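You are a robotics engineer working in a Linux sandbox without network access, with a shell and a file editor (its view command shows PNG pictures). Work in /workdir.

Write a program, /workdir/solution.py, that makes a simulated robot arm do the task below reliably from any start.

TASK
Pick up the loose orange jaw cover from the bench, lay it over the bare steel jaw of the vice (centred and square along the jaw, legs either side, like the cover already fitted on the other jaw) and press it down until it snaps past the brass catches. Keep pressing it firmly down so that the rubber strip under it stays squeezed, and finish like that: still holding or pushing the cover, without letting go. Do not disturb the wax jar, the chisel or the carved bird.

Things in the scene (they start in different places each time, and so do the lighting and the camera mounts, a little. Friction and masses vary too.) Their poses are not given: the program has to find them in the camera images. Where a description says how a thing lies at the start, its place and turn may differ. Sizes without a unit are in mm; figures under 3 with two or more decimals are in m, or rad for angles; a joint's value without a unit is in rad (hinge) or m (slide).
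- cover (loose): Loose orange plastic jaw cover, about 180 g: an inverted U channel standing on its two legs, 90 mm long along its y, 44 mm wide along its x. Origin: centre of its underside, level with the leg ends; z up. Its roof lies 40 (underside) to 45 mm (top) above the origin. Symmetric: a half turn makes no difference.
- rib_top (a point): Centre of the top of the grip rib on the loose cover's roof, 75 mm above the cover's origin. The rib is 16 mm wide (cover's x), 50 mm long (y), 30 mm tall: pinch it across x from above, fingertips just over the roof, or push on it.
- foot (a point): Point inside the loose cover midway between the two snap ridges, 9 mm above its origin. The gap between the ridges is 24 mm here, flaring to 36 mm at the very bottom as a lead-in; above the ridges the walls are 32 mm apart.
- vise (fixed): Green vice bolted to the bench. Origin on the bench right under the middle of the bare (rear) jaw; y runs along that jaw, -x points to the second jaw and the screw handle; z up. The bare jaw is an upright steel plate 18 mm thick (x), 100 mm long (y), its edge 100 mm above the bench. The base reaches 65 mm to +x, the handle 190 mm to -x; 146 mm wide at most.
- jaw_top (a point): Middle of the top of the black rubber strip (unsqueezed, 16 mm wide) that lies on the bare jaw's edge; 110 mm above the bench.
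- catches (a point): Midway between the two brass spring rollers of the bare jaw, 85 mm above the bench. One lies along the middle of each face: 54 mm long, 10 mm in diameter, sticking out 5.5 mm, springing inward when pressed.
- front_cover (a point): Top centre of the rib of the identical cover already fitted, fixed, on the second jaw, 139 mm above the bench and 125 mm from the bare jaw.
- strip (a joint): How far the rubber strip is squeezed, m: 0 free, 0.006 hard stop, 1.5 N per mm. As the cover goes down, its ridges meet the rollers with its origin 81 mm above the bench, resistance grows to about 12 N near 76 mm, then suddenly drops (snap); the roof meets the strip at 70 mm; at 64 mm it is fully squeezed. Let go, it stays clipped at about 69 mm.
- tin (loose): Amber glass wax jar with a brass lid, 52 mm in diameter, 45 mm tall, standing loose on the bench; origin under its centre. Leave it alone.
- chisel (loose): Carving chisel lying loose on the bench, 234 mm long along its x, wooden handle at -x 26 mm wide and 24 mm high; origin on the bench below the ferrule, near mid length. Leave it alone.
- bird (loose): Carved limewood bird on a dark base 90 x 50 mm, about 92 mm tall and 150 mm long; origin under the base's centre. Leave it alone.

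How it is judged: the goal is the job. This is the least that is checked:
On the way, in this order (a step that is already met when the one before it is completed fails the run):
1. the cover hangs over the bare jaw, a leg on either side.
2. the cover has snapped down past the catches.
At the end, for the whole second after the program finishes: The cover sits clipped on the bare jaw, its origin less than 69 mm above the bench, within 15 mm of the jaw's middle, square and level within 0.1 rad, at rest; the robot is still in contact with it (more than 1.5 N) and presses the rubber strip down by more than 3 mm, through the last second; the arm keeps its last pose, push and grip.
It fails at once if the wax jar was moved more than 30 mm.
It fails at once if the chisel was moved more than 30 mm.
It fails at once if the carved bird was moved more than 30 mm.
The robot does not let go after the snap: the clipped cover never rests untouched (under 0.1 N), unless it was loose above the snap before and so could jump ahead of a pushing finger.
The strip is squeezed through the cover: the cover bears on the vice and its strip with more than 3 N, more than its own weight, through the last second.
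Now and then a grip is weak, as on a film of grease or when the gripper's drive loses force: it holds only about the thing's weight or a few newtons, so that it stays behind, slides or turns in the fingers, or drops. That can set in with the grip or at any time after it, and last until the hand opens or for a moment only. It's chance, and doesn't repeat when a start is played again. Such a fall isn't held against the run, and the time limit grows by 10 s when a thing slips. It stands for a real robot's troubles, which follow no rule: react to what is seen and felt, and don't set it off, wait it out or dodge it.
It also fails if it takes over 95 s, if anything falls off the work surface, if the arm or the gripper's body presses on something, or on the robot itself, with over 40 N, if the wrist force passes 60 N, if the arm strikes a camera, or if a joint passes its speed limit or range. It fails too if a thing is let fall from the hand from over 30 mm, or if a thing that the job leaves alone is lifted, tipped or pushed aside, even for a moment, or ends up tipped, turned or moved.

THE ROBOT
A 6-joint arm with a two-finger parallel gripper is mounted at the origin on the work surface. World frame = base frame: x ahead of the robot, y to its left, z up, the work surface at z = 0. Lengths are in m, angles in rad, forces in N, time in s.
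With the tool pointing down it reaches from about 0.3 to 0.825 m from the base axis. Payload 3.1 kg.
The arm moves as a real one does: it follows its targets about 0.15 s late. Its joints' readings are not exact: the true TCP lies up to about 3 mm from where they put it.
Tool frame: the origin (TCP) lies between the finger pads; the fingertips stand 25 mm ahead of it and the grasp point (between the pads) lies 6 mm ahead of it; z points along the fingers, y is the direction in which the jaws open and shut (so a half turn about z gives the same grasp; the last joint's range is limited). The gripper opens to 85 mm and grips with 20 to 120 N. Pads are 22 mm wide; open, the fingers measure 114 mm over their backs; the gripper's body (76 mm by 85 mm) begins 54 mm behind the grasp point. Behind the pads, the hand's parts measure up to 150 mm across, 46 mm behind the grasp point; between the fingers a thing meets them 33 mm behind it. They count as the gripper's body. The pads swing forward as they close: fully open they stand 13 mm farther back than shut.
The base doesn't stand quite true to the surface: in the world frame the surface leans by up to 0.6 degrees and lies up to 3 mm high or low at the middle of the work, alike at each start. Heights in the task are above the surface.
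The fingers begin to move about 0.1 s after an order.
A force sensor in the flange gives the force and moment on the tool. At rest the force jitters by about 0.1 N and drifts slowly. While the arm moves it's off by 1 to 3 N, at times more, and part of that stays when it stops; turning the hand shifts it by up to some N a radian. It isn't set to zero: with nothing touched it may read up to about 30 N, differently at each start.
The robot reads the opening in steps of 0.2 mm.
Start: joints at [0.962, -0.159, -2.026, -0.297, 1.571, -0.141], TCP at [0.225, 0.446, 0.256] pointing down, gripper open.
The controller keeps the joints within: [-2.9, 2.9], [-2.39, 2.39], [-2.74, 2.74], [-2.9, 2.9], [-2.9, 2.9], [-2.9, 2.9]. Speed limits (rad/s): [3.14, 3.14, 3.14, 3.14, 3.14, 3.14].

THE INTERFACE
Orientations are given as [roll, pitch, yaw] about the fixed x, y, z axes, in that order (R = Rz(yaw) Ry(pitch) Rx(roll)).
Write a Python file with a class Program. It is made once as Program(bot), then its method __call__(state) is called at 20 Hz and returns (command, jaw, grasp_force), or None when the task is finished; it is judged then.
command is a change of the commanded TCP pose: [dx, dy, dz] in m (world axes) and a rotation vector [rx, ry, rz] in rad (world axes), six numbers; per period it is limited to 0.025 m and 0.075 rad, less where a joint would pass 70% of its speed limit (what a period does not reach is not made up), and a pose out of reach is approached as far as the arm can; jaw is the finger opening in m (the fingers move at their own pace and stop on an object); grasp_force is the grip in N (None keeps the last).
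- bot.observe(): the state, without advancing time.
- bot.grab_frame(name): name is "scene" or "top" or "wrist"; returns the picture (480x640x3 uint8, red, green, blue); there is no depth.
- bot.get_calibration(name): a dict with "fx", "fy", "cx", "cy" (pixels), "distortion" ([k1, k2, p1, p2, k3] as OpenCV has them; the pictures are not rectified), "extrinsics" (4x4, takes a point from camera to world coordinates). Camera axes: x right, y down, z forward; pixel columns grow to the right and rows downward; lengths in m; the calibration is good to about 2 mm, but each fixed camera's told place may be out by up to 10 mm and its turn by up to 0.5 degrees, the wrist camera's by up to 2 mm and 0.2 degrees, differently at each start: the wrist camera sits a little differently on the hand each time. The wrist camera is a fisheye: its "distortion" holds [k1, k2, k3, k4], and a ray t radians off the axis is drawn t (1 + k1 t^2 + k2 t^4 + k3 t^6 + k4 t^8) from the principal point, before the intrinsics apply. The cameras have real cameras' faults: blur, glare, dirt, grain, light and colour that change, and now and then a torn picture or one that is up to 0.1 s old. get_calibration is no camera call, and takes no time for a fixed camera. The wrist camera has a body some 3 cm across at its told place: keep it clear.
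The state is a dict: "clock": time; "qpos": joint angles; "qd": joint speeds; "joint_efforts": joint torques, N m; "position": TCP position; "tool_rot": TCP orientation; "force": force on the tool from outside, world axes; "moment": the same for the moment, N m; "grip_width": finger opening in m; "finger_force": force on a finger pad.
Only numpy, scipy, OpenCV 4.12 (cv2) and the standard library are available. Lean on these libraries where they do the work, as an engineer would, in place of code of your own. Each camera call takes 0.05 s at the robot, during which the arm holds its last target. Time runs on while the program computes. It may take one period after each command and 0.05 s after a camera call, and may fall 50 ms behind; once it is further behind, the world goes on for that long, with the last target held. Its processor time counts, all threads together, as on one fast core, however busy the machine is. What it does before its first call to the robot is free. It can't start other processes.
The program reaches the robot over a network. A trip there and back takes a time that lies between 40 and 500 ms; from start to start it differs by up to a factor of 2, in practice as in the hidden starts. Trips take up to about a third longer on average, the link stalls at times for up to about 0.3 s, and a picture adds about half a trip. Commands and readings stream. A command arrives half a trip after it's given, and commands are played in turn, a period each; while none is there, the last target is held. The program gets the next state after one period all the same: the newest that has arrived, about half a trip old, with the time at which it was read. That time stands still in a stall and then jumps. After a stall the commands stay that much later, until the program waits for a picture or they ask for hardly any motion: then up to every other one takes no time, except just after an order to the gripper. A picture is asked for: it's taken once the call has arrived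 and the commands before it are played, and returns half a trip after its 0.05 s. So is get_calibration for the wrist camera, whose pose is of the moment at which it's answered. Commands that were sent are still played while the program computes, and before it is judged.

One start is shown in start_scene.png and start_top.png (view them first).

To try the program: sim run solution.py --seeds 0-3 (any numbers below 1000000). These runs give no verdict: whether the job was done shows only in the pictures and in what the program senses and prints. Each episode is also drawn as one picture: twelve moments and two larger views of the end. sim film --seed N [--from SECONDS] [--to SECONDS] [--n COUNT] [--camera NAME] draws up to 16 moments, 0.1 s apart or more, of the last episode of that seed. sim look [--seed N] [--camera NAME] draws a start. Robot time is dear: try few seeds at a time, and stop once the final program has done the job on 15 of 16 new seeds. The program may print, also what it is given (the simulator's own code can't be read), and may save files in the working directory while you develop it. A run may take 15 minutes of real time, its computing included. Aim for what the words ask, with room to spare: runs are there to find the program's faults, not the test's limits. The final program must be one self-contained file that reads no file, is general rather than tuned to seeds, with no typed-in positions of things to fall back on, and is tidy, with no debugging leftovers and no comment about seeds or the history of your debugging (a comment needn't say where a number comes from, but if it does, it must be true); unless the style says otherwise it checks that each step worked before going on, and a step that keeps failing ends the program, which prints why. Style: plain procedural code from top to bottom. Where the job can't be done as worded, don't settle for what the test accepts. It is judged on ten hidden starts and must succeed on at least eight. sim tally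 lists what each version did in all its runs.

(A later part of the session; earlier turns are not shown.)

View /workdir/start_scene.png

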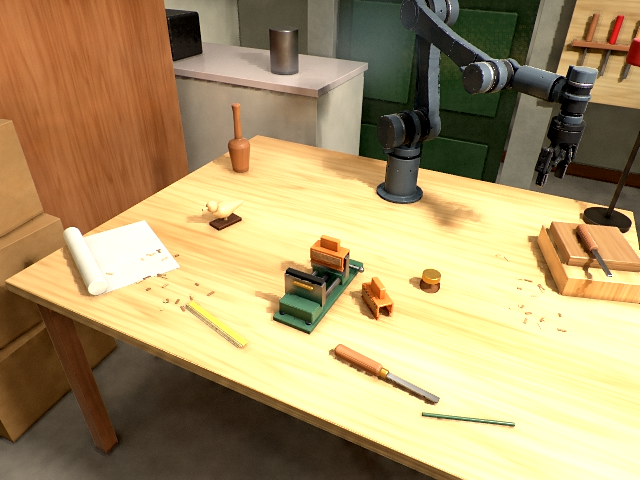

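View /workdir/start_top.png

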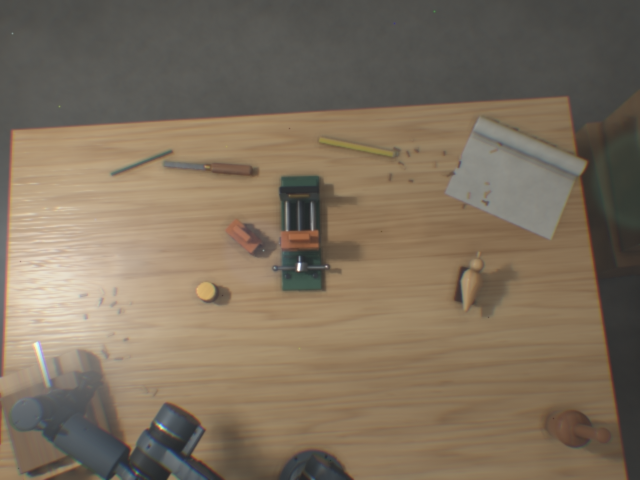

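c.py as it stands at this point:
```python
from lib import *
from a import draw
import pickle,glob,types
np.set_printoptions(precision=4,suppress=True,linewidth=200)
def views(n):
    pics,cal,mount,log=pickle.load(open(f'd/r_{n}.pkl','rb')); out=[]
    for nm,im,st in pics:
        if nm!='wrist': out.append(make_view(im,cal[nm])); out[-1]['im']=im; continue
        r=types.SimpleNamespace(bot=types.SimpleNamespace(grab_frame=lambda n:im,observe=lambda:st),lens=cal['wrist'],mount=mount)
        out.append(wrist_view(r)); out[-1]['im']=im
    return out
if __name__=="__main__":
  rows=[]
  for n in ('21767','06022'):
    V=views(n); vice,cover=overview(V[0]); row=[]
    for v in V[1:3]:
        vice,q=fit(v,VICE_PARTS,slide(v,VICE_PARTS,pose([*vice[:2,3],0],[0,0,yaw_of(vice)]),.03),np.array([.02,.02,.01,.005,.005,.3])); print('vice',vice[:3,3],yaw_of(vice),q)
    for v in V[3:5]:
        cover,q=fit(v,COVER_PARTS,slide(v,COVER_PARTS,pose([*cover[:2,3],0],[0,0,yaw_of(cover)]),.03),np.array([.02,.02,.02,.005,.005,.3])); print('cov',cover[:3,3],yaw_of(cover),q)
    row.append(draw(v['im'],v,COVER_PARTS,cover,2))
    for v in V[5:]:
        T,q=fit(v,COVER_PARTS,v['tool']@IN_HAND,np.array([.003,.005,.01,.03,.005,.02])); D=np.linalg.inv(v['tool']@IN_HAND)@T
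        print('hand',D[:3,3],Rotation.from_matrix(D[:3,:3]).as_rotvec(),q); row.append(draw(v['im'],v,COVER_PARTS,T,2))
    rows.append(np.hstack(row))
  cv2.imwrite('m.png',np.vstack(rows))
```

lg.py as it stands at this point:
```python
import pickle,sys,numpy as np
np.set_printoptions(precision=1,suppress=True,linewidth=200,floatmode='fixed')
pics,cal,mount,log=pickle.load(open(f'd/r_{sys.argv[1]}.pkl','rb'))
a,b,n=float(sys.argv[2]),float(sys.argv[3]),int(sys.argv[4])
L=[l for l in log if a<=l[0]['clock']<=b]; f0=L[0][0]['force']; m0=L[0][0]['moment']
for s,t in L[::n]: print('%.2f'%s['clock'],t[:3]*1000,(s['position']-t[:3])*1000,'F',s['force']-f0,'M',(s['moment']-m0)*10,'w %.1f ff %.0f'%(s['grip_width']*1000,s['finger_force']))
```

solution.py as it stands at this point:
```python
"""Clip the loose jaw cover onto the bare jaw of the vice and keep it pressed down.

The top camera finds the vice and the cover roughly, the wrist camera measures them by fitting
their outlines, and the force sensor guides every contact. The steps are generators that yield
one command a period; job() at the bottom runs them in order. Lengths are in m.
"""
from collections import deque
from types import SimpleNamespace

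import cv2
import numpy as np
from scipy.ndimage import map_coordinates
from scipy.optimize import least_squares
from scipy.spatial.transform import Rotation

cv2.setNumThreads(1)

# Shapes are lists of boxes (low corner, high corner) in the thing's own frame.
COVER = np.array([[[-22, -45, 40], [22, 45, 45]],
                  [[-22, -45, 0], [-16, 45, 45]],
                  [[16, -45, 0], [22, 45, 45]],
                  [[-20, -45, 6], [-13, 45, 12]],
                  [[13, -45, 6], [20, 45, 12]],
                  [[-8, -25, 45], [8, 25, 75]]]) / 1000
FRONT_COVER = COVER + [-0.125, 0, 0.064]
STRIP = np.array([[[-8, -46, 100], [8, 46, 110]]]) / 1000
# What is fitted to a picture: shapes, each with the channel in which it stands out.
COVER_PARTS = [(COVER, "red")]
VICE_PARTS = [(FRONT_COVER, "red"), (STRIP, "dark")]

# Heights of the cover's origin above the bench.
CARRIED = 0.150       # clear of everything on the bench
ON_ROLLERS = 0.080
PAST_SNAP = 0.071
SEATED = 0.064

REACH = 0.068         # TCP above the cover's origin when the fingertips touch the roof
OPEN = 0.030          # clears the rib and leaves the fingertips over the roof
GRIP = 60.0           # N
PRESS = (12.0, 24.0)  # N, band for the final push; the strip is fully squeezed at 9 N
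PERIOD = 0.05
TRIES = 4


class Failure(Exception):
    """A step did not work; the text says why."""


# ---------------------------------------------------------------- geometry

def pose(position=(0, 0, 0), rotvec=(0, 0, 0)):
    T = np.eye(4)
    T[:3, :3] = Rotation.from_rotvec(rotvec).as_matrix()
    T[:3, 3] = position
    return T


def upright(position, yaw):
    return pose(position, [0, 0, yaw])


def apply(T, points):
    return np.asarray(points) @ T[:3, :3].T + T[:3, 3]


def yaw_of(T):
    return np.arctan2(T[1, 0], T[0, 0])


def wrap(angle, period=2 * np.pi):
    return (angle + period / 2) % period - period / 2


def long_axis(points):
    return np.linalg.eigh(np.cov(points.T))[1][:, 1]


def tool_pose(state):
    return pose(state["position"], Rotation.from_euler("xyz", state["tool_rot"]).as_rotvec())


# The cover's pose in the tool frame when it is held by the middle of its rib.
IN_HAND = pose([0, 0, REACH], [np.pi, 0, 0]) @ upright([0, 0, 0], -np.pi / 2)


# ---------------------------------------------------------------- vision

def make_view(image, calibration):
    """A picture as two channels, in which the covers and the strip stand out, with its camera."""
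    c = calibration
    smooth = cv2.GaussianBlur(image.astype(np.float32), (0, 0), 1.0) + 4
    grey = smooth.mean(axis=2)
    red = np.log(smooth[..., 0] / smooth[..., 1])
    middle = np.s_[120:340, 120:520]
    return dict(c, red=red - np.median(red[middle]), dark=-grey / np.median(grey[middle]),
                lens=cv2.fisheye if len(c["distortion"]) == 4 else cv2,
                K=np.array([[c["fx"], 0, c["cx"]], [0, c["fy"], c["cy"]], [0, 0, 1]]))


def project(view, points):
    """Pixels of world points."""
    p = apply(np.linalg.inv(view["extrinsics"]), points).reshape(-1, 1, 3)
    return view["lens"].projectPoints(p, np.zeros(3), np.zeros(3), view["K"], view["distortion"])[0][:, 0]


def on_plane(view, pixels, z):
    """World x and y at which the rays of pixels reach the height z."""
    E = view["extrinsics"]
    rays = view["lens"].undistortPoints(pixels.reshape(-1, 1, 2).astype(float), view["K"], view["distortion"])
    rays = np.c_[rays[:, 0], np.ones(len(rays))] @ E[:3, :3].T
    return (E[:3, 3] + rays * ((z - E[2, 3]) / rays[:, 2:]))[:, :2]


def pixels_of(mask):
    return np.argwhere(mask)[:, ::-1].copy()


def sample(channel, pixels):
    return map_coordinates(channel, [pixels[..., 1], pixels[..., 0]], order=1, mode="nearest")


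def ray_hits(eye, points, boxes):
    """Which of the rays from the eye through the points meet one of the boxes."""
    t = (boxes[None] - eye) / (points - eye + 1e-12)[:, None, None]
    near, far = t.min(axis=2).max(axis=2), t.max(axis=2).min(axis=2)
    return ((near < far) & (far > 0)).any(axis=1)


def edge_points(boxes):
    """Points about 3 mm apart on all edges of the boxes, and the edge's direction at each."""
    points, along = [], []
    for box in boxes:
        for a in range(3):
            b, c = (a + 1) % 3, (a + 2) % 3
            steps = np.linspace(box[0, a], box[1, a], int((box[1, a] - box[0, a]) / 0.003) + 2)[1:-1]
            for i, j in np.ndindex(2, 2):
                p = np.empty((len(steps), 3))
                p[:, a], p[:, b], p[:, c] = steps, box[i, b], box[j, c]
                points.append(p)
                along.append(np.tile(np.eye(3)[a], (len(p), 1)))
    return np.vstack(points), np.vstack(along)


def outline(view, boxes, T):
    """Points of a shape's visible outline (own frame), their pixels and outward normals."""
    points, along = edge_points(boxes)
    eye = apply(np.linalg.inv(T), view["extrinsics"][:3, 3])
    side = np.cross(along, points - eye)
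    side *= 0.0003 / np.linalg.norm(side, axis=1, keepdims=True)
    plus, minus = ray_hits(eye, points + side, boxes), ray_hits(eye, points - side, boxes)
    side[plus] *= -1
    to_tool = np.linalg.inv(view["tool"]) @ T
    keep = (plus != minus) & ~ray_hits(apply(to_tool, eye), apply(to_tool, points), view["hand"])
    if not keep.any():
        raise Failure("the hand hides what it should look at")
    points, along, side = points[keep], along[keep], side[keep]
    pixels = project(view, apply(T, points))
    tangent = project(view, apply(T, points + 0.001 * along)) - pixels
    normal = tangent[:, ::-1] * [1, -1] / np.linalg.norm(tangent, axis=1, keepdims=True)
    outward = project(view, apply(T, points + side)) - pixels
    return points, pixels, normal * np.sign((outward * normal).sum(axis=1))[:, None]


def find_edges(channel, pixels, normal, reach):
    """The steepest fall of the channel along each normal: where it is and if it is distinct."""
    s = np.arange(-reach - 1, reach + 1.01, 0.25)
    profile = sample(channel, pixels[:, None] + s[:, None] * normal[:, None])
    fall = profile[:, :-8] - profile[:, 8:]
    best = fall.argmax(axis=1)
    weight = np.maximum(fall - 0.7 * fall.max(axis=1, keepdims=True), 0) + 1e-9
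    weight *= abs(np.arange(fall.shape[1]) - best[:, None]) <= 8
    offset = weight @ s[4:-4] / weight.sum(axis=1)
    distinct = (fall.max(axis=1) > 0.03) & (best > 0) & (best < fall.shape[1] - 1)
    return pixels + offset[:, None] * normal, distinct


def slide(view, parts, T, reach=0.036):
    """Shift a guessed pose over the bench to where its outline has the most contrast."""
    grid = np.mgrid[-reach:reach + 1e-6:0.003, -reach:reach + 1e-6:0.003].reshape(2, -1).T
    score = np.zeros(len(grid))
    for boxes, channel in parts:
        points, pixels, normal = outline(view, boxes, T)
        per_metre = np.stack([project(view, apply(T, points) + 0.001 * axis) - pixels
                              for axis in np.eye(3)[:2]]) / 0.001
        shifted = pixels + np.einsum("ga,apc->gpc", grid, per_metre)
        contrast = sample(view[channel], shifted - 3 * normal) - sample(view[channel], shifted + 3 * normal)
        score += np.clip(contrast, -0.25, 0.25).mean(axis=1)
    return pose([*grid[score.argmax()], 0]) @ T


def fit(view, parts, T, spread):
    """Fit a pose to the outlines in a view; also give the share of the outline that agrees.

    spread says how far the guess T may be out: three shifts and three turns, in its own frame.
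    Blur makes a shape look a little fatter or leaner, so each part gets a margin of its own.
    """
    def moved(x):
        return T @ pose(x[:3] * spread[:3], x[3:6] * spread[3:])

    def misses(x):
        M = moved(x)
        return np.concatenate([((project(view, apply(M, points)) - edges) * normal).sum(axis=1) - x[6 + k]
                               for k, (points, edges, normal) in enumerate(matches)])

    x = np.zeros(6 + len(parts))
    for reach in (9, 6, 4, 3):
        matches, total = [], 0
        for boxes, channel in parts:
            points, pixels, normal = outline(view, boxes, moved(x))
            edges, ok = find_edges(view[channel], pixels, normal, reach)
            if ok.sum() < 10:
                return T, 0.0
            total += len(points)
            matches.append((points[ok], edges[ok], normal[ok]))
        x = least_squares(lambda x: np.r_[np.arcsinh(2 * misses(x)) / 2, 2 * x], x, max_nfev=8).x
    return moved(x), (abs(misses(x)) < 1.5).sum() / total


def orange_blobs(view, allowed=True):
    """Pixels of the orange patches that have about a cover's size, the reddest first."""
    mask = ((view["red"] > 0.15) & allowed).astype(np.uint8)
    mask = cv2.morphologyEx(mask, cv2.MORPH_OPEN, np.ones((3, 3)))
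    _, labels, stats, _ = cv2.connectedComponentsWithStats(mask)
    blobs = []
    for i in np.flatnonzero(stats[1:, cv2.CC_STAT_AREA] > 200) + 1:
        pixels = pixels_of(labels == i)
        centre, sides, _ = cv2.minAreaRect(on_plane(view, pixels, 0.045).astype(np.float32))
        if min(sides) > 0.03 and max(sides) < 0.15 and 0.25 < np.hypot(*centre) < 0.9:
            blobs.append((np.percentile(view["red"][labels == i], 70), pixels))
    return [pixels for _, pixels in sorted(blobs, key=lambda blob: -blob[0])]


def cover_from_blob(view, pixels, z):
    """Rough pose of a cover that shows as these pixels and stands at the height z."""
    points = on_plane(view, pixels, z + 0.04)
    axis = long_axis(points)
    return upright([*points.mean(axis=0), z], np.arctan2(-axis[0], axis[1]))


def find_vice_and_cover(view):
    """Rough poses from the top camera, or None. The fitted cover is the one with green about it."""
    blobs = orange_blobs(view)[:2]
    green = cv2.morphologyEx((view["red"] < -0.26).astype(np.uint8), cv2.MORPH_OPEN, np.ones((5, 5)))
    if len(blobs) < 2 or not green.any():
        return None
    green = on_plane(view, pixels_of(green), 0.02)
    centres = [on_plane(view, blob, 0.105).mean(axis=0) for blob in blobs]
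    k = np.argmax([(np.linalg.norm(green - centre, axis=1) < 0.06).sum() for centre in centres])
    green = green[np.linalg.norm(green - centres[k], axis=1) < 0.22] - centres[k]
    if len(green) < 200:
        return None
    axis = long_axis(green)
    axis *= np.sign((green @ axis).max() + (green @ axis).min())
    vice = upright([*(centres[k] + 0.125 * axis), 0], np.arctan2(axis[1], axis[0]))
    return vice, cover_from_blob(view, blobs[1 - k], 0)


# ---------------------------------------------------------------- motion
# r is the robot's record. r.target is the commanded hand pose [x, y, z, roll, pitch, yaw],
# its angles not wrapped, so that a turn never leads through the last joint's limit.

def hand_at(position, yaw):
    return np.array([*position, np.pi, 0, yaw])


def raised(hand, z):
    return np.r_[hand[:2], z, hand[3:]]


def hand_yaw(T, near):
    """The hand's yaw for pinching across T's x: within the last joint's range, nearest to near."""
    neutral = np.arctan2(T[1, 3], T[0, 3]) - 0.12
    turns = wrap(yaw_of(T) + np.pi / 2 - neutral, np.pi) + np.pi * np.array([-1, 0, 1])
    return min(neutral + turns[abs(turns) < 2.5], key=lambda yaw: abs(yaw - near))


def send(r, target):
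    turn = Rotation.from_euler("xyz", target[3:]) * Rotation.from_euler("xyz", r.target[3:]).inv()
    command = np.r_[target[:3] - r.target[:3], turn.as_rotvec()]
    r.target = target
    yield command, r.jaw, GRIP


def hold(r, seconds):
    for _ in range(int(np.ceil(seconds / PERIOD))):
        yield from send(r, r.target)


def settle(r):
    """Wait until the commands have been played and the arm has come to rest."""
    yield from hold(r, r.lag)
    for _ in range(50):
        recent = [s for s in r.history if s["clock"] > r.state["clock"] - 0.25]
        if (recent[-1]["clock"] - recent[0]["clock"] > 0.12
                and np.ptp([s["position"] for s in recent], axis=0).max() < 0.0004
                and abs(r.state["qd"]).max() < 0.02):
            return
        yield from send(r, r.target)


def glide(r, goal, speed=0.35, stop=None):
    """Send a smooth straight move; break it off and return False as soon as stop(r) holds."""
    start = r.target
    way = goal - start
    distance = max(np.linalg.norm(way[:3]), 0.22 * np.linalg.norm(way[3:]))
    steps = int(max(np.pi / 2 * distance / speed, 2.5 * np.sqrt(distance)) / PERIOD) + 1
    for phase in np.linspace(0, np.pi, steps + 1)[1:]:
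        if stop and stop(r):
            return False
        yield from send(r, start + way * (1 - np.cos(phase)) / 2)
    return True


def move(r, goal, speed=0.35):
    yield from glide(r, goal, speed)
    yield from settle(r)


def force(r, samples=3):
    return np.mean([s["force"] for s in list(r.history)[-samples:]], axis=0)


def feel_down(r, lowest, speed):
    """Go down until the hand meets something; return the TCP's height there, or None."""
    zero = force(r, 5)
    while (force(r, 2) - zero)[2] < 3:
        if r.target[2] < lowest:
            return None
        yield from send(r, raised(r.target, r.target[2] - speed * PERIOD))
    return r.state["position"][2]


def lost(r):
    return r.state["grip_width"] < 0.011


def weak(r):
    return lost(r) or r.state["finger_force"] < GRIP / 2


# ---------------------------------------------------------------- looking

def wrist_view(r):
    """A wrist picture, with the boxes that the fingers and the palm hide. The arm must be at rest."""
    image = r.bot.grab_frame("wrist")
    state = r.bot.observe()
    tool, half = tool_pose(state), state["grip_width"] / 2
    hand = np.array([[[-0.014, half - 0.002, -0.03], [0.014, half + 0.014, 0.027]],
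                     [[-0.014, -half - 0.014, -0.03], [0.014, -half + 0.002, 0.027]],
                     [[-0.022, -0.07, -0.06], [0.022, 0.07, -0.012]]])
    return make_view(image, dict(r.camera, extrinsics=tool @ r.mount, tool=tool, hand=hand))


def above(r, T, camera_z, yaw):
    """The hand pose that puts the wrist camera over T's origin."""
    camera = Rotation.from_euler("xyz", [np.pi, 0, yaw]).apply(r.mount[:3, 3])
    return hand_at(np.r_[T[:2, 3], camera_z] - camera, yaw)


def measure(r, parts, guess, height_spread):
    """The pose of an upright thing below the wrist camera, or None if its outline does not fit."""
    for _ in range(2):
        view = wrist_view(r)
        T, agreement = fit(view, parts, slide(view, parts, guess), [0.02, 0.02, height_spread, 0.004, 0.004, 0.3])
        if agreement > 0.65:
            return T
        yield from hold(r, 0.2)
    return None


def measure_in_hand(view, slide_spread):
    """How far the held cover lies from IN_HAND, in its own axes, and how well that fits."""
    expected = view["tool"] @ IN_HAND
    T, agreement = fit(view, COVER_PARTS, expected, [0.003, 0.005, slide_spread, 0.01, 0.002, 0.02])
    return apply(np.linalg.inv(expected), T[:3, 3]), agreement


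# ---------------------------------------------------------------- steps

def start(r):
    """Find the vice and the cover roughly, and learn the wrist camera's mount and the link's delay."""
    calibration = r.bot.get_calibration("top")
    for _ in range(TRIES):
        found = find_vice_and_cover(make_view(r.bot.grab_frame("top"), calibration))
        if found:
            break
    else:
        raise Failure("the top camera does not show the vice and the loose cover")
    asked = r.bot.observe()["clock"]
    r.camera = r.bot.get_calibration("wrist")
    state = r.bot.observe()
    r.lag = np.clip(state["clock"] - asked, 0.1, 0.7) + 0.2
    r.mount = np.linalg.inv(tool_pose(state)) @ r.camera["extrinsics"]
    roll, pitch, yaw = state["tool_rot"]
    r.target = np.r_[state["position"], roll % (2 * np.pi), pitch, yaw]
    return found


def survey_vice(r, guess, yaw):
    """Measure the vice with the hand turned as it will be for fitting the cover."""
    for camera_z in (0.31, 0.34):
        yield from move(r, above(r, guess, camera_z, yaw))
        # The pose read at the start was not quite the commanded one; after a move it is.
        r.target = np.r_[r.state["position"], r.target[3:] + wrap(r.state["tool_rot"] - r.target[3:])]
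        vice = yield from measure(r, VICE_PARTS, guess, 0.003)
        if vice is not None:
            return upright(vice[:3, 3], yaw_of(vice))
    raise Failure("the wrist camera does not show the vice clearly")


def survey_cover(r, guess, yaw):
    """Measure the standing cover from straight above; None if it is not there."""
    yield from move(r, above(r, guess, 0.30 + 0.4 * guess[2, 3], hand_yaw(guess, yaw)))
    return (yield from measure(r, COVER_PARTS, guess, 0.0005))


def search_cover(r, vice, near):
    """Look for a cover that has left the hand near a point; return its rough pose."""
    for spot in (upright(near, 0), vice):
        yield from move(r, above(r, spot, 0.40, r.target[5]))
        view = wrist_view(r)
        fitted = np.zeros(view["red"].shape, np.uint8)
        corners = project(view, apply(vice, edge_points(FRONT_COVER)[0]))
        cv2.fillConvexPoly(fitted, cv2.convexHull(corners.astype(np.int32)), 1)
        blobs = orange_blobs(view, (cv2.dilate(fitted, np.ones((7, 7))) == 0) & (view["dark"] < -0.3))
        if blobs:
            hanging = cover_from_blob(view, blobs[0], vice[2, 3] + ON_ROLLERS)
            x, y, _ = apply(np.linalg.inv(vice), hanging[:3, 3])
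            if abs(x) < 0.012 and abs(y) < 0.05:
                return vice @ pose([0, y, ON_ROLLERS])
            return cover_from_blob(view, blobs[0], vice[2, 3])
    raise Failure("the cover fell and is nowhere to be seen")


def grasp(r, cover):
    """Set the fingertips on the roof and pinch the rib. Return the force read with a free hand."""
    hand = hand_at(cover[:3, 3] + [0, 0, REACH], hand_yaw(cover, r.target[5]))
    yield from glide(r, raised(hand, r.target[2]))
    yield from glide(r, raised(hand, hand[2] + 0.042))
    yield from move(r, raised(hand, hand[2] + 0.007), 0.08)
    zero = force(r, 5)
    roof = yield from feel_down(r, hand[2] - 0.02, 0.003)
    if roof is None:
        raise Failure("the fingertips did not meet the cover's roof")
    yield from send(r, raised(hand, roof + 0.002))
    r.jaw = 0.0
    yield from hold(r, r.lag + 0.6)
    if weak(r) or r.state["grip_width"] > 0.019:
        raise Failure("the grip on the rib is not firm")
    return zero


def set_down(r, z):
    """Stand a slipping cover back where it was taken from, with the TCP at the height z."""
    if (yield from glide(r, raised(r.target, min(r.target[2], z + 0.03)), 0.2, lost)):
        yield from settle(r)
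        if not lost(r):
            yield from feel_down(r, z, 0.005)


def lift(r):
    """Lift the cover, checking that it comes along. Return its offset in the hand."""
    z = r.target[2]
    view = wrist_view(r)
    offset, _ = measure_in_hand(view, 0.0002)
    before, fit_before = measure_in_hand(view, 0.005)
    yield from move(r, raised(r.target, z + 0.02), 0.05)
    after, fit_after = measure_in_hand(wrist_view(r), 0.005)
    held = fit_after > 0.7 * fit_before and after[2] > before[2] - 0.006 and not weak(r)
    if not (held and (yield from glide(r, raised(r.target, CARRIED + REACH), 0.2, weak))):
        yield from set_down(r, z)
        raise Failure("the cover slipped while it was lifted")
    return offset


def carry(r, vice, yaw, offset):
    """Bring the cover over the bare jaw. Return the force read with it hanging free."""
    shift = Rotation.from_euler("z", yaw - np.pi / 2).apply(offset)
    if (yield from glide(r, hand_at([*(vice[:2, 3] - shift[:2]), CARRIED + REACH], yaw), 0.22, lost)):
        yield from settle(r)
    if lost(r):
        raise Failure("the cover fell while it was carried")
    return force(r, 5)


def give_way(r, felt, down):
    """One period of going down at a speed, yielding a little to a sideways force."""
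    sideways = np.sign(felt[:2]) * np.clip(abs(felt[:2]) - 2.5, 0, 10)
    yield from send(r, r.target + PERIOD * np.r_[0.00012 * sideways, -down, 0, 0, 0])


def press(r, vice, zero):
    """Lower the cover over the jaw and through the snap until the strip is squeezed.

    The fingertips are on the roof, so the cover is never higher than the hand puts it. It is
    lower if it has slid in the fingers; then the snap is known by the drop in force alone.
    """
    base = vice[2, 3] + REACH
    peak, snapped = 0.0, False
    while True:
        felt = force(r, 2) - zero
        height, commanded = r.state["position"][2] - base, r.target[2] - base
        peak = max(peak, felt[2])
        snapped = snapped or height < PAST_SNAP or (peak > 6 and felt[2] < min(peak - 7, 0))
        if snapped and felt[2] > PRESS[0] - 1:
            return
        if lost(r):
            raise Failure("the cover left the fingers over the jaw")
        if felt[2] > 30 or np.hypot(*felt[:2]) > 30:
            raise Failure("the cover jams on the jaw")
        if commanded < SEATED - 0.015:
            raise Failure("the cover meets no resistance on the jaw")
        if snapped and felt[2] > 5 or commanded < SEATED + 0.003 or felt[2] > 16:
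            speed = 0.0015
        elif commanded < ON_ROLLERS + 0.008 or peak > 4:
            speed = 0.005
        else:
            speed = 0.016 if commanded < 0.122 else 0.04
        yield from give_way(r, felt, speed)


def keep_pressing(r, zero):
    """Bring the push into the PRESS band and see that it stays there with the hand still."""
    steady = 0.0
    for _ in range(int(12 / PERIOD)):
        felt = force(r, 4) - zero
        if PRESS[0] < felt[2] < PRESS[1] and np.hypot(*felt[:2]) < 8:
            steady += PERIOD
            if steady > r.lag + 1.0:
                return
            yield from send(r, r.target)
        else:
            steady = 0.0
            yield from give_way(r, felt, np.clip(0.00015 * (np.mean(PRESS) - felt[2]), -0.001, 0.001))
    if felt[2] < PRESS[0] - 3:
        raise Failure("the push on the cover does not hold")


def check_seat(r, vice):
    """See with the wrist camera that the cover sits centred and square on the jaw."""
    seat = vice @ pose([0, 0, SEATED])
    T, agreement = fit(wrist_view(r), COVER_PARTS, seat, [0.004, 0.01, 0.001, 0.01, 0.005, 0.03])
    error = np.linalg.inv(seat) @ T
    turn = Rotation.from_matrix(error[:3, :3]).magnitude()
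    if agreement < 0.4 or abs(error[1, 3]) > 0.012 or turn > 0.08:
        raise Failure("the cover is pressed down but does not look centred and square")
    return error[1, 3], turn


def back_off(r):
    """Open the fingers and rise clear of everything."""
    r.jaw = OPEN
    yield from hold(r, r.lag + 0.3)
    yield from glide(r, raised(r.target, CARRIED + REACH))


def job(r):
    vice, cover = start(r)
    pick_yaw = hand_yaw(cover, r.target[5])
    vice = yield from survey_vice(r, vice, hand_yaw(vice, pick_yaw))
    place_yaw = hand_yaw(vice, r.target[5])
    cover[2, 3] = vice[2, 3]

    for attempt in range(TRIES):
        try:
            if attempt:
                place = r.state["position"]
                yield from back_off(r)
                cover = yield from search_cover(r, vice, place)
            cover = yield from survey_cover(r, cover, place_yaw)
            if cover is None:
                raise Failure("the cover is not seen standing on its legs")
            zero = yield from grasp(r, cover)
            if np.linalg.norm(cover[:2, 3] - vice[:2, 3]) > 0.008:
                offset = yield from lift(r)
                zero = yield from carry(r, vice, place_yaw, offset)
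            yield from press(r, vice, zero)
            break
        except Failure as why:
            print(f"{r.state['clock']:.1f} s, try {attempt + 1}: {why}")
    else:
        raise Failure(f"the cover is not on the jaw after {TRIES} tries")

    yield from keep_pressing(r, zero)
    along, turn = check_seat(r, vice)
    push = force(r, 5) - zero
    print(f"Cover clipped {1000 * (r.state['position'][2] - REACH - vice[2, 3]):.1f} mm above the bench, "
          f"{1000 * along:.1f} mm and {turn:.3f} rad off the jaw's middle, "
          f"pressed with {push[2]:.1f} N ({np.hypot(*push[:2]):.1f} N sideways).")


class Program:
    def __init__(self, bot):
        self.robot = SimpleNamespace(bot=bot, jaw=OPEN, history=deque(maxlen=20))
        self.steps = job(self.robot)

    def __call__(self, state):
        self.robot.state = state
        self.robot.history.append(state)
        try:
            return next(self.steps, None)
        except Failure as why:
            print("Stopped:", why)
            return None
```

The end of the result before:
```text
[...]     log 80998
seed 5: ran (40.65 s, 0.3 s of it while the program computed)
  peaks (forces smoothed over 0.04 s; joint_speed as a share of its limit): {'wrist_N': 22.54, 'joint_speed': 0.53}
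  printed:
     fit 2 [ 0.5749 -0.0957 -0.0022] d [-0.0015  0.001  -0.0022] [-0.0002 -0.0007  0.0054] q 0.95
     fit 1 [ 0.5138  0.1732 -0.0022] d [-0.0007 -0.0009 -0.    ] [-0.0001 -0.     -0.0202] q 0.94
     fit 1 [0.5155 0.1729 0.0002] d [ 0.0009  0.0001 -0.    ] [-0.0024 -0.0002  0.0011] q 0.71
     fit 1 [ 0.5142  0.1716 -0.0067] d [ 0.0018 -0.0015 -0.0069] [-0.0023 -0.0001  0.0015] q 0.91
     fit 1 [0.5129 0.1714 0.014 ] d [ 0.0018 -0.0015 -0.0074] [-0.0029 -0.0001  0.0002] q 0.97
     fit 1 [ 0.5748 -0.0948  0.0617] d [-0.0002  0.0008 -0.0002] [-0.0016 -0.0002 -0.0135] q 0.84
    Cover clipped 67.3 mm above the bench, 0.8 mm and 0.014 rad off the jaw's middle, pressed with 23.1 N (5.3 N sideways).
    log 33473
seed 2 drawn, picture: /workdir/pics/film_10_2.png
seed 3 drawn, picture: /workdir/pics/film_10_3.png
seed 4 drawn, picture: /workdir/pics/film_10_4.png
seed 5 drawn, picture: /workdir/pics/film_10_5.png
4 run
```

```bash
cd /workdir; cat > c.py <<'E'
from solution import *
import pickle,glob,types,sys
np.set_printoptions(precision=4,suppress=True,linewidth=200)
def draw(im,v,parts,T,s=3,w=130):
    px=np.vstack([outline(v,b,T)[1] for b,c in parts]); c=px.mean(0).astype(int)
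    o=cv2.resize(im[...,::-1],None,fx=s,fy=s,interpolation=cv2.INTER_CUBIC)
    for p in px: cv2.circle(o,tuple(np.round((p+.5)*s-.5).astype(int)),1,(255,255,0),-1)
    return cv2.getRectSubPix(o,(s*140,s*w),(float(c[0]*s),float(c[1]*s+40)))
def views(n):
    pics,cal,mount,log=pickle.load(open(f'd/r_{n}.pkl','rb')); out=[]
    for nm,im,st in pics:
        if nm!='wrist': out.append(make_view(im,cal[nm])); out[-1]['im']=im; continue
        r=types.SimpleNamespace(bot=types.SimpleNamespace(grab_frame=lambda n:im,observe=lambda:st),camera=cal['wrist'],mount=mount)
        out.append(wrist_view(r)); out[-1]['im']=im
    return out
if __name__=="__main__":
  rows=[]
  for n in sys.argv[1:]:
    row=[]
    for v in views(n)[3:5]:
        T=v['tool']@IN_HAND
        row.append(draw(v['im'],v,COVER_PARTS,T)); row.append(draw(np.dstack([np.clip(v['red']*300+80,0,255).astype(np.uint8)]*3),v,COVER_PARTS,T))
    rows.append(np.hstack(row))
  cv2.imwrite('m.png',np.vstack(rows))
E
python3 c.py 06022 72058 80998 33473
```

View /workdir/m.png

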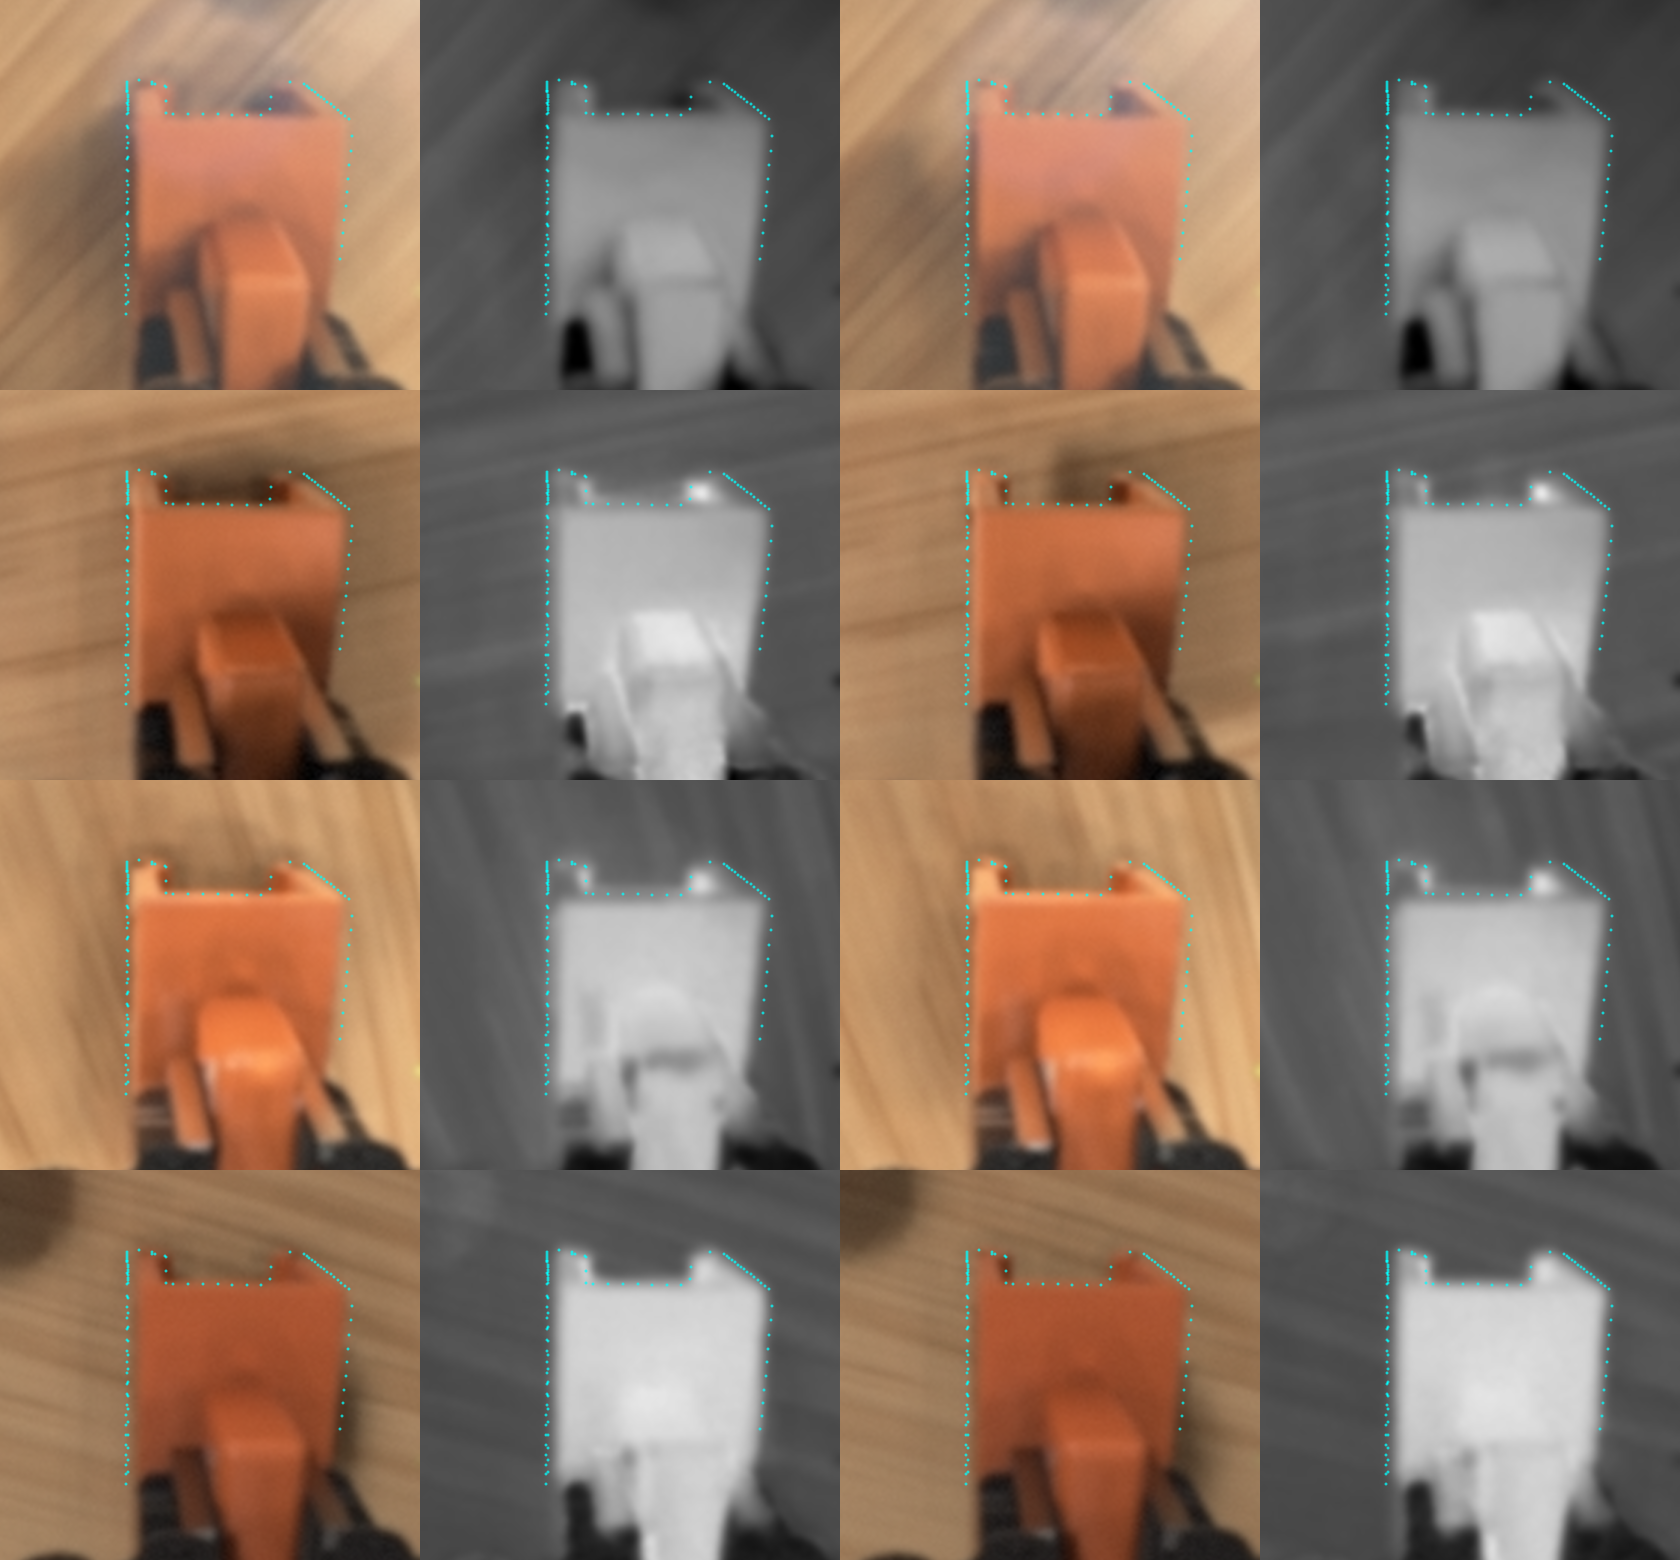

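```bash
cd /workdir; python3 - <<'E'
s=open('solution.py').read()
a=s.index("COVER = np.array"); b=s.index("FRONT_COVER =")
s=s[:a]+'''# Of the cover only the orange body is drawn, without the facings on its sides.
COVER = np.array([[[-21, -45, 40], [21, 45, 45]],
                  [[-21, -45, 0], [-16, 45, 45]],
                  [[16, -45, 0], [21, 45, 45]],
                  [[-20, -45, 6], [-13, 45, 12]],
                  [[13, -45, 6], [20, 45, 12]],
                  [[-8, -25, 45], [8, 25, 75]]]) / 1000
'''+s[b:]
a=s.index("def measure_in_hand"); b=s.index("# ---------------------------------------------------------------- steps")
s=s[:a]+'''def roof_in_hand(r):
    """The middle (tool y) and the apparent width of the held cover's roof, from its side edges."""
    view = dict(wrist_view(r), extrinsics=r.mount)
    z = REACH - 0.045
    sides = []
    for sign in (-1, 1):
        points = np.array([[x, sign * 0.021, z] for x in np.linspace(0.024, 0.04, 12)])
        normal = np.tile([sign, 0.0], (len(points), 1))
        edges, _ = find_edges(view["red"], project(view, points), normal, 12)
        sides.append(np.median(on_plane(view, edges, z)[:, 1]))
    return np.mean(sides), sides[1] - sides[0]


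'''+s[b:]
a=s.index("# The cover's pose in the tool frame"); b=s.index("# ---------------------------------------------------------------- vision")
s=s[:a]+s[b:]
a=s.index("def lift"); b=s.index("    if not (held and")
s=s[:a]+'''def lift(r):
    """Lift the cover, checking that it comes along. Return where the camera sees its middle (tool y)."""
    z = r.target[2]
    middle, width = roof_in_hand(r)
    yield from move(r, raised(r.target, z + 0.02), 0.05)
    # A cover that slides away from the camera looks narrower.
    held = roof_in_hand(r)[1] > 0.96 * width and not weak(r)
'''+s[b:]
s=s.replace('''lifted")
    return offset''','''lifted")
    return np.clip(middle, -0.0025, 0.0025)''')
s=s.replace("def carry(r, vice, yaw, offset):","def carry(r, vice, yaw, middle):")
s=s.replace('''    shift = Rotation.from_euler("z", yaw - np.pi / 2).apply(offset)
    if (yield from glide(r, hand_at([*(vice[:2, 3] - shift[:2]), CARRIED''','''    shift = middle * np.array([np.sin(yaw), -np.cos(yaw)])
    if (yield from glide(r, hand_at([*(vice[:2, 3] - shift), CARRIED''')
s=s.replace("offset = yield from lift(r)","middle = yield from lift(r)").replace("place_yaw, offset)","place_yaw, middle)")
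s=s.replace("PAST_SNAP = 0.071","PAST_SNAP = 0.070")
open('solution.py','w').write(s)
E
cat > e.py <<'E'
from c import *
for n in sys.argv[1:]:
    pics,cal,mount,log=pickle.load(open(f'd/r_{n}.pkl','rb'))
    V=views(n); vice,cov=find_vice_and_cover(V[0])
    T,q=fit(V[1],VICE_PARTS,slide(V[1],VICE_PARTS,vice),[.02,.02,.003,.004,.004,.3]);print(T[:3,3],yaw_of(T),q)
    T,q=fit(V[2],COVER_PARTS,slide(V[2],COVER_PARTS,cov),[.02,.02,.0005,.004,.004,.3]);print(T[:3,3],yaw_of(T),q)
    for nm,im,st in pics[3:]:
        r=types.SimpleNamespace(bot=types.SimpleNamespace(grab_frame=lambda n:im,observe=lambda:st),camera=cal['wrist'],mount=mount)
        print('   ',np.array(roof_in_hand(r))*1000)
E
python3 e.py 06022 72058 80998 33473; python3 lg.py 80998 26 38 4;  python3 lg.py 33473 31 41 4
```

```text
[ 0.6952 -0.0835  0.0002] -0.24827415335943995 0.9462809917355371
[ 0.5149  0.173  -0.    ] 0.7324770454017018 0.978494623655914
    [-0.3479 42.0031]
    [-0.3139 41.8028]
    [-0.2642 43.5767]
[ 0.6447 -0.0831  0.0005] 0.04762843242196446 0.9672131147540983
[ 0.6433  0.2047 -0.    ] 1.3630181635804561 1.0
    [ 0.3705 40.9435]
    [ 0.263  40.9939]
    [ 0.0835 44.2342]
[ 0.6799  0.0095 -0.0012] -0.25315866748887117 0.9833333333333333
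[ 0.6668  0.2537 -0.    ] -0.33827709570344455 0.9679144385026738
    [-0.178  39.8425]
    [-0.8621 41.1766]
    [-1.1086 43.4091]
[ 0.5749 -0.0955 -0.0026] -0.13463778873649 0.9752066115702479
[ 0.5132  0.1731 -0.    ] 1.836870232439305 0.95
    [ 0.1406 41.3097]
    [-0.0165 41.036 ]
    [-0.5093 43.5192]
26.02 [679.6  11.2 145.5] [0.9 1.3 4.5] F [0.0 0.0 0.0] M [0.0 0.0 0.0] w 15.0 ff 61
26.27 [679.6  11.2 144.5] [1.2 1.3 4.8] F [-0.3 -0.3  1.8] M [ 0.0  1.3 -0.2] w 15.0 ff 62
26.48 [679.6  11.2 143.5] [1.4 1.3 5.2] F [-1.4  0.1  2.7] M [ 0.3  3.0 -0.3] w 15.0 ff 62
26.66 [679.6  11.2 142.5] [1.4 1.3 5.4] F [-1.3  0.1  2.7] M [ 0.5  3.1 -0.3] w 15.0 ff 62
26.88 [679.6  11.2 141.5] [-0.2  1.6  1.5] F [  4.6  -0.7 -10.7] M [ -0.4 -11.7  -0.4] w 15.0 ff 59
27.08 [679.7  11.2 140.5] [-0.4  1.1  0.7] F [  7.6  -1.1 -11.9] M [ -1.2 -17.3  -0.3] w 15.0 ff 59
27.27 [679.8  11.2 139.5] [-0.5  0.9  1.0] F [  6.7  -1.2 -10.3] M [ -1.5 -14.6  -0.3] w 15.0 ff 59
27.48 [679.8  11.2 138.5] [-0.3  0.9  1.7] F [ 5.1 -1.5 -9.8] M [ -2.0 -11.6  -0.4] w 15.0 ff 59
27.64 [679.8  11.2 137.5] [-0.1  1.1  2.7] F [ 1.6 -0.5 -7.3] M [ 0.0 -4.2 -0.8] w 15.0 ff 60
27.87 [679.8  11.2 136.5] [0.1 1.0 2.8] F [ 1.6 -0.8 -7.0] M [-0.3 -4.1 -0.7] w 15.0 ff 60
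28.04 [679.8  11.2 135.5] [0.3 1.0 3.1] F [ 0.7 -0.9 -6.6] M [-0.4 -3.1 -0.9] w 15.0 ff 60
28.27 [679.8  11.2 134.5] [0.4 1.0 3.1] F [ 0.7 -0.8 -5.7] M [-0.5 -1.2 -0.9] w 15.0 ff 60
28.46 [679.8  11.2 134.0] [0.4 1.0 2.7] F [-0.5 -1.4 -3.9] M [-0.6  0.5 -1.0] w 15.0 ff 61
28.66 [679.8  11.2 133.7] [0.4 1.0 2.0] F [-1.7 -1.0 -2.3] M [-0.6  2.6 -1.0] w 15.0 ff 61
28.88 [679.8  11.2 133.4] [0.4 1.0 1.4] F [-2.6 -1.1 -1.0] M [-0.6  4.4 -0.8] w 15.0 ff 61
29.07 [679.8  11.2 133.1] [0.5 1.0 1.2] F [-2.5 -0.4 -0.7] M [-0.4  4.5 -0.7] w 15.0 ff 61
29.26 [679.8  11.2 132.8] [0.5 1.0 1.2] F [-2.8 -0.5 -0.4] M [-0.4  4.7 -0.8] w 15.0 ff 61
29.46 [679.8  11.2 132.5] [0.5 1.0 1.3] F [-2.8 -0.6 -0.1] M [-0.3  5.2 -0.8] w 15.0 ff 61
29.67 [679.7  11.2 132.2] [0.6 1.0 1.3] F [-3.6 -0.8  0.2] M [-0.4  6.0 -0.8] w 15.0 ff 61
29.88 [679.7  11.2 131.9] [0.6 1.0 1.4] F [-3.6 -0.9  0.3] M [-0.5  6.5 -0.8] w 15.0 ff 61
30.06 [679.6  11.2 131.6] [0.7 1.0 1.6] F [-4.8 -0.8  1.4] M [-0.4  8.9 -0.9] w 15.0 ff 62
30.27 [679.5  11.2 131.3] [0.8 1.0 1.9] F [-5.9 -0.6  3.1] M [-0.4 11.5 -0.9] w 15.0 ff 62
30.48 [679.4  11.2 131.0] [0.9 1.0 2.1] F [-7.6 -0.4  3.7] M [-0.3 14.2 -0.9] w 15.0 ff 62
30.68 [679.3  11.2 130.8] [1.1 1.0 2.3] F [-8.1 -0.1  5.2] M [-0.1 16.1 -0.8] w 15.0 ff 62
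30.87 [679.1  11.2 130.7] [1.2 1.0 2.4] F [-8.7 -0.1  6.2] M [-0.1 17.3 -1.0] w 15.0 ff 62
31.07 [678.9  11.2 130.6] [1.4 1.0 2.5] F [-9.1 -0.2  6.5] M [-0.2 17.9 -0.9] w 15.0 ff 62
31.27 [678.7  11.2 130.5] [1.6 1.0 2.6] F [-9.3 -0.1  7.3] M [-0.1 18.3 -0.8] w 15.0 ff 62
31.44 [678.6  11.2 130.4] [1.7 1.0 2.7] F [-9.5 -0.0  8.2] M [-0.2 18.4 -0.8] w 15.0 ff 62
31.61 [678.4  11.2 130.3] [1.9 1.0 2.7] F [-9.4 -0.2  8.9] M [-0.2 18.4 -0.9] w 15.0 ff 63
31.83 [678.2  11.2 130.3] [2.1 1.0 2.8] F [-9.2 -0.5  9.8] M [-0.2 18.4 -0.9] w 15.0 ff 63
32.07 [678.0  11.2 130.3] [2.2 1.0 2.7] F [-9.2 -0.4 10.8] M [-0.4 18.0 -0.9] w 15.0 ff 63
32.27 [677.8  11.2 130.3] [2.4 1.0 2.7] F [-9.2 -0.6 11.6] M [-0.2 17.7 -1.0] w 15.0 ff 63
32.48 [677.6  11.2 130.3] [2.6 1.0 2.7] F [-8.9 -0.2 12.1] M [-0.3 17.0 -0.9] w 15.0 ff 63
32.67 [677.5  11.2 130.4] [2.7 1.0 2.6] F [-8.4 -0.3 12.9] M [-0.4 16.4 -1.0] w 15.0 ff 63
32.88 [677.3  11.2 130.5] [2.9 1.0 2.5] F [-8.2 -0.4 13.7] M [-0.4 15.6 -1.0] w 15.0 ff 63
33.08 [677.1  11.2 130.6] [3.0 1.0 2.4] F [-7.5 -0.2 14.0] M [-0.5 14.8 -0.9] w 15.0 ff 63
33.26 [677.0  11.2 130.7] [3.1 1.0 2.3] F [-7.6 -0.4 14.8] M [-0.6 13.8 -0.9] w 15.0 ff 63
33.47 [676.9  11.2 130.7] [3.2 1.0 2.2] F [-6.8 -0.4 15.0] M [-0.6 12.8 -0.9] w 15.0 ff 64
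33.67 [676.9  11.2 130.7] [3.2 1.0 2.2] F [-6.1 -0.2 15.5] M [-0.6 11.7 -0.9] w 15.0 ff 64
33.84 [676.9  11.2 130.7] [3.2 1.0 2.2] F [-5.7 -0.4 15.4] M [-0.6 10.8 -0.9] w 15.0 ff 64
34.07 [676.9  11.2 130.7] [3.2 1.0 2.2] F [-5.5 -0.5 15.8] M [-0.6 10.8 -0.8] w 15.0 ff 64
34.24 [676.9  11.2 130.7] [3.2 1.0 2.2] F [-5.2 -0.5 15.6] M [-0.6 10.6 -0.9] w 15.0 ff 64
34.48 [676.9  11.2 130.7] [3.2 1.0 2.2] F [-5.7 -0.4 15.5] M [-0.6 10.6 -0.9] w 15.0 ff 64
34.65 [676.9  11.2 130.7] [3.2 1.0 2.2] F [-5.6 -0.2 15.5] M [-0.5 10.7 -0.9] w 15.0 ff 64
34.85 [676.9  11.2 130.7] [3.2 1.0 2.2] F [-5.4 -0.5 15.5] M [-0.6 10.6 -1.0] w 15.0 ff 64
31.04 [573.9 -95.6 141.7] [ 1.5 -0.1  6.3] F [0.0 0.0 0.0] M [0.0 0.0 0.0] w 15.0 ff 62
31.27 [573.8 -95.6 140.7] [0.3 0.2 3.9] F [  3.6  -2.7 -10.0] M [-4.3 -9.9  0.3] w 15.0 ff 61
31.48 [573.9 -95.6 139.7] [-0.5  0.5  2.1] F [  8.0  -2.2 -17.8] M [ -4.4 -18.7   0.4] w 15.0 ff 59
31.68 [573.9 -95.6 138.7] [-0.3  0.5  2.8] F [  6.3  -2.0 -17.8] M [ -3.5 -15.7   0.2] w 15.0 ff 59
31.88 [573.9 -95.6 137.7] [-0.1  0.5  3.5] F [  5.4  -1.9 -17.2] M [ -3.0 -13.8   0.2] w 15.0 ff 60
32.06 [573.9 -95.6 136.7] [0.2 0.5 4.2] F [  2.9  -1.1 -13.4] M [-2.0 -8.0 -0.1] w 15.0 ff 60
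32.28 [573.9 -95.6 135.7] [0.6 0.2 4.7] F [  3.9  -1.8 -11.6] M [-2.7 -9.3 -0.3] w 15.0 ff 61
32.40 [573.9 -95.6 134.7] [0.8 0.1 5.3] F [  4.1  -1.9 -10.9] M [ -2.9 -11.3  -0.5] w 15.0 ff 61
32.68 [573.9 -95.6 133.7] [0.6 0.2 4.6] F [ 4.5 -1.8 -9.0] M [ -2.7 -11.3  -0.5] w 15.0 ff 61
32.88 [573.9 -95.6 132.7] [0.6 0.2 4.6] F [ 4.4 -2.0 -8.3] M [ -2.9 -11.8  -0.3] w 15.0 ff 61
33.08 [573.9 -95.6 132.4] [0.6 0.2 3.9] F [ 4.9 -2.1 -6.6] M [ -3.0 -12.0  -0.4] w 15.0 ff 61
33.23 [573.9 -95.6 132.1] [0.6 0.2 3.5] F [ 5.8 -2.2 -5.5] M [ -3.1 -12.6  -0.1] w 15.0 ff 61
33.45 [573.9 -95.6 131.8] [0.6 0.2 2.7] F [ 5.1 -1.7 -4.0] M [ -2.9 -12.1  -0.4] w 15.0 ff 62
33.63 [573.9 -95.6 131.5] [0.6 0.2 2.2] F [ 3.8 -1.9 -2.9] M [-2.4 -9.9 -0.4] w 15.0 ff 62
33.87 [573.9 -95.6 131.2] [0.6 0.2 2.2] F [ 2.2 -1.0 -1.0] M [-1.5 -6.0 -0.5] w 15.0 ff 62
34.08 [573.9 -95.6 131.0] [0.7 0.2 2.4] F [-0.3 -0.6  2.0] M [-0.2 -0.9 -0.4] w 15.0 ff 63
34.28 [573.9 -95.6 131.0] [0.7 0.1 2.3] F [-2.2 -0.0  4.1] M [ 0.9  3.6 -0.5] w 15.0 ff 63
34.48 [573.9 -95.6 131.0] [0.7 0.1 2.3] F [-4.1  0.5  5.9] M [ 1.9  7.4 -0.5] w 15.0 ff 63
34.66 [573.7 -95.6 130.9] [0.9 0.1 2.3] F [-6.5  1.1  8.2] M [ 3.0 12.2 -0.5] w 15.0 ff 64
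34.86 [573.5 -95.6 131.0] [1.1 0.1 2.2] F [-7.6  1.3  8.7] M [ 3.2 13.8 -0.6] w 15.0 ff 64
35.04 [573.3 -95.6 131.0] [1.3 0.1 2.2] F [-7.1  1.1  8.8] M [ 3.3 13.8 -0.7] w 15.0 ff 64
35.27 [573.1 -95.6 131.1] [1.5 0.1 2.1] F [-7.2  1.3  9.1] M [ 3.1 13.3 -0.6] w 15.0 ff 64
35.48 [572.9 -95.6 131.1] [1.7 0.1 2.1] F [-6.4  0.9  9.9] M [ 3.0 12.3 -0.6] w 15.0 ff 64
35.68 [572.7 -95.5 131.2] [1.9 0.1 2.0] F [-6.0  1.0  9.7] M [ 2.6 10.9 -0.6] w 15.0 ff 64
35.88 [572.5 -95.5 131.3] [2.1 0.1 1.9] F [-5.5  0.9 10.5] M [ 2.2  9.5 -0.7] w 15.0 ff 64
36.06 [572.3 -95.5 131.4] [2.2 0.1 1.8] F [-4.7  0.7 10.7] M [ 2.1  8.4 -0.6] w 15.0 ff 64
36.27 [572.2 -95.5 131.5] [2.3 0.1 1.7] F [-4.0  0.8 11.3] M [ 1.8  6.9 -0.6] w 15.0 ff 64
36.42 [572.1 -95.5 131.6] [2.5 0.1 1.6] F [-3.5  0.7 11.5] M [ 1.6  5.9 -0.6] w 15.0 ff 64
36.65 [572.0 -95.5 131.6] [2.5 0.1 1.5] F [-2.7  0.5 11.7] M [ 1.3  4.4 -0.6] w 15.0 ff 64
36.81 [572.0 -95.5 131.6] [2.5 0.1 1.5] F [-2.0  0.1 12.1] M [ 0.8  3.4 -0.6] w 15.0 ff 65
37.08 [572.0 -95.5 131.6] [2.4 0.1 1.5] F [-1.0 -0.1 12.0] M [ 0.4  1.5 -0.6] w 15.0 ff 65
37.19 [572.0 -95.5 131.6] [2.4 0.1 1.5] F [-0.9 -0.0 12.3] M [ 0.3  0.9 -0.6] w 15.0 ff 65
37.47 [572.0 -95.5 131.6] [2.4 0.1 1.5] F [-0.8 -0.1 12.5] M [ 0.3  0.6 -0.6] w 15.0 ff 65
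37.67 [572.0 -95.5 131.6] [2.4 0.1 1.5] F [-0.8 -0.1 12.2] M [ 0.2  0.7 -0.5] w 15.0 ff 65
37.88 [572.0 -95.5 131.6] [2.4 0.1 1.5] F [-0.7 -0.2 12.1] M [ 0.0  0.6 -0.5] w 15.0 ff 65
38.03 [572.0 -95.5 131.6] [2.4 0.1 1.5] F [-1.0 -0.2 12.2] M [ 0.3  0.5 -0.6] w 15.0 ff 65
38.27 [572.0 -95.5 131.6] [2.4 0.1 1.5] F [-0.8 -0.1 12.1] M [ 0.3  0.6 -0.6] w 15.0 ff 65
```

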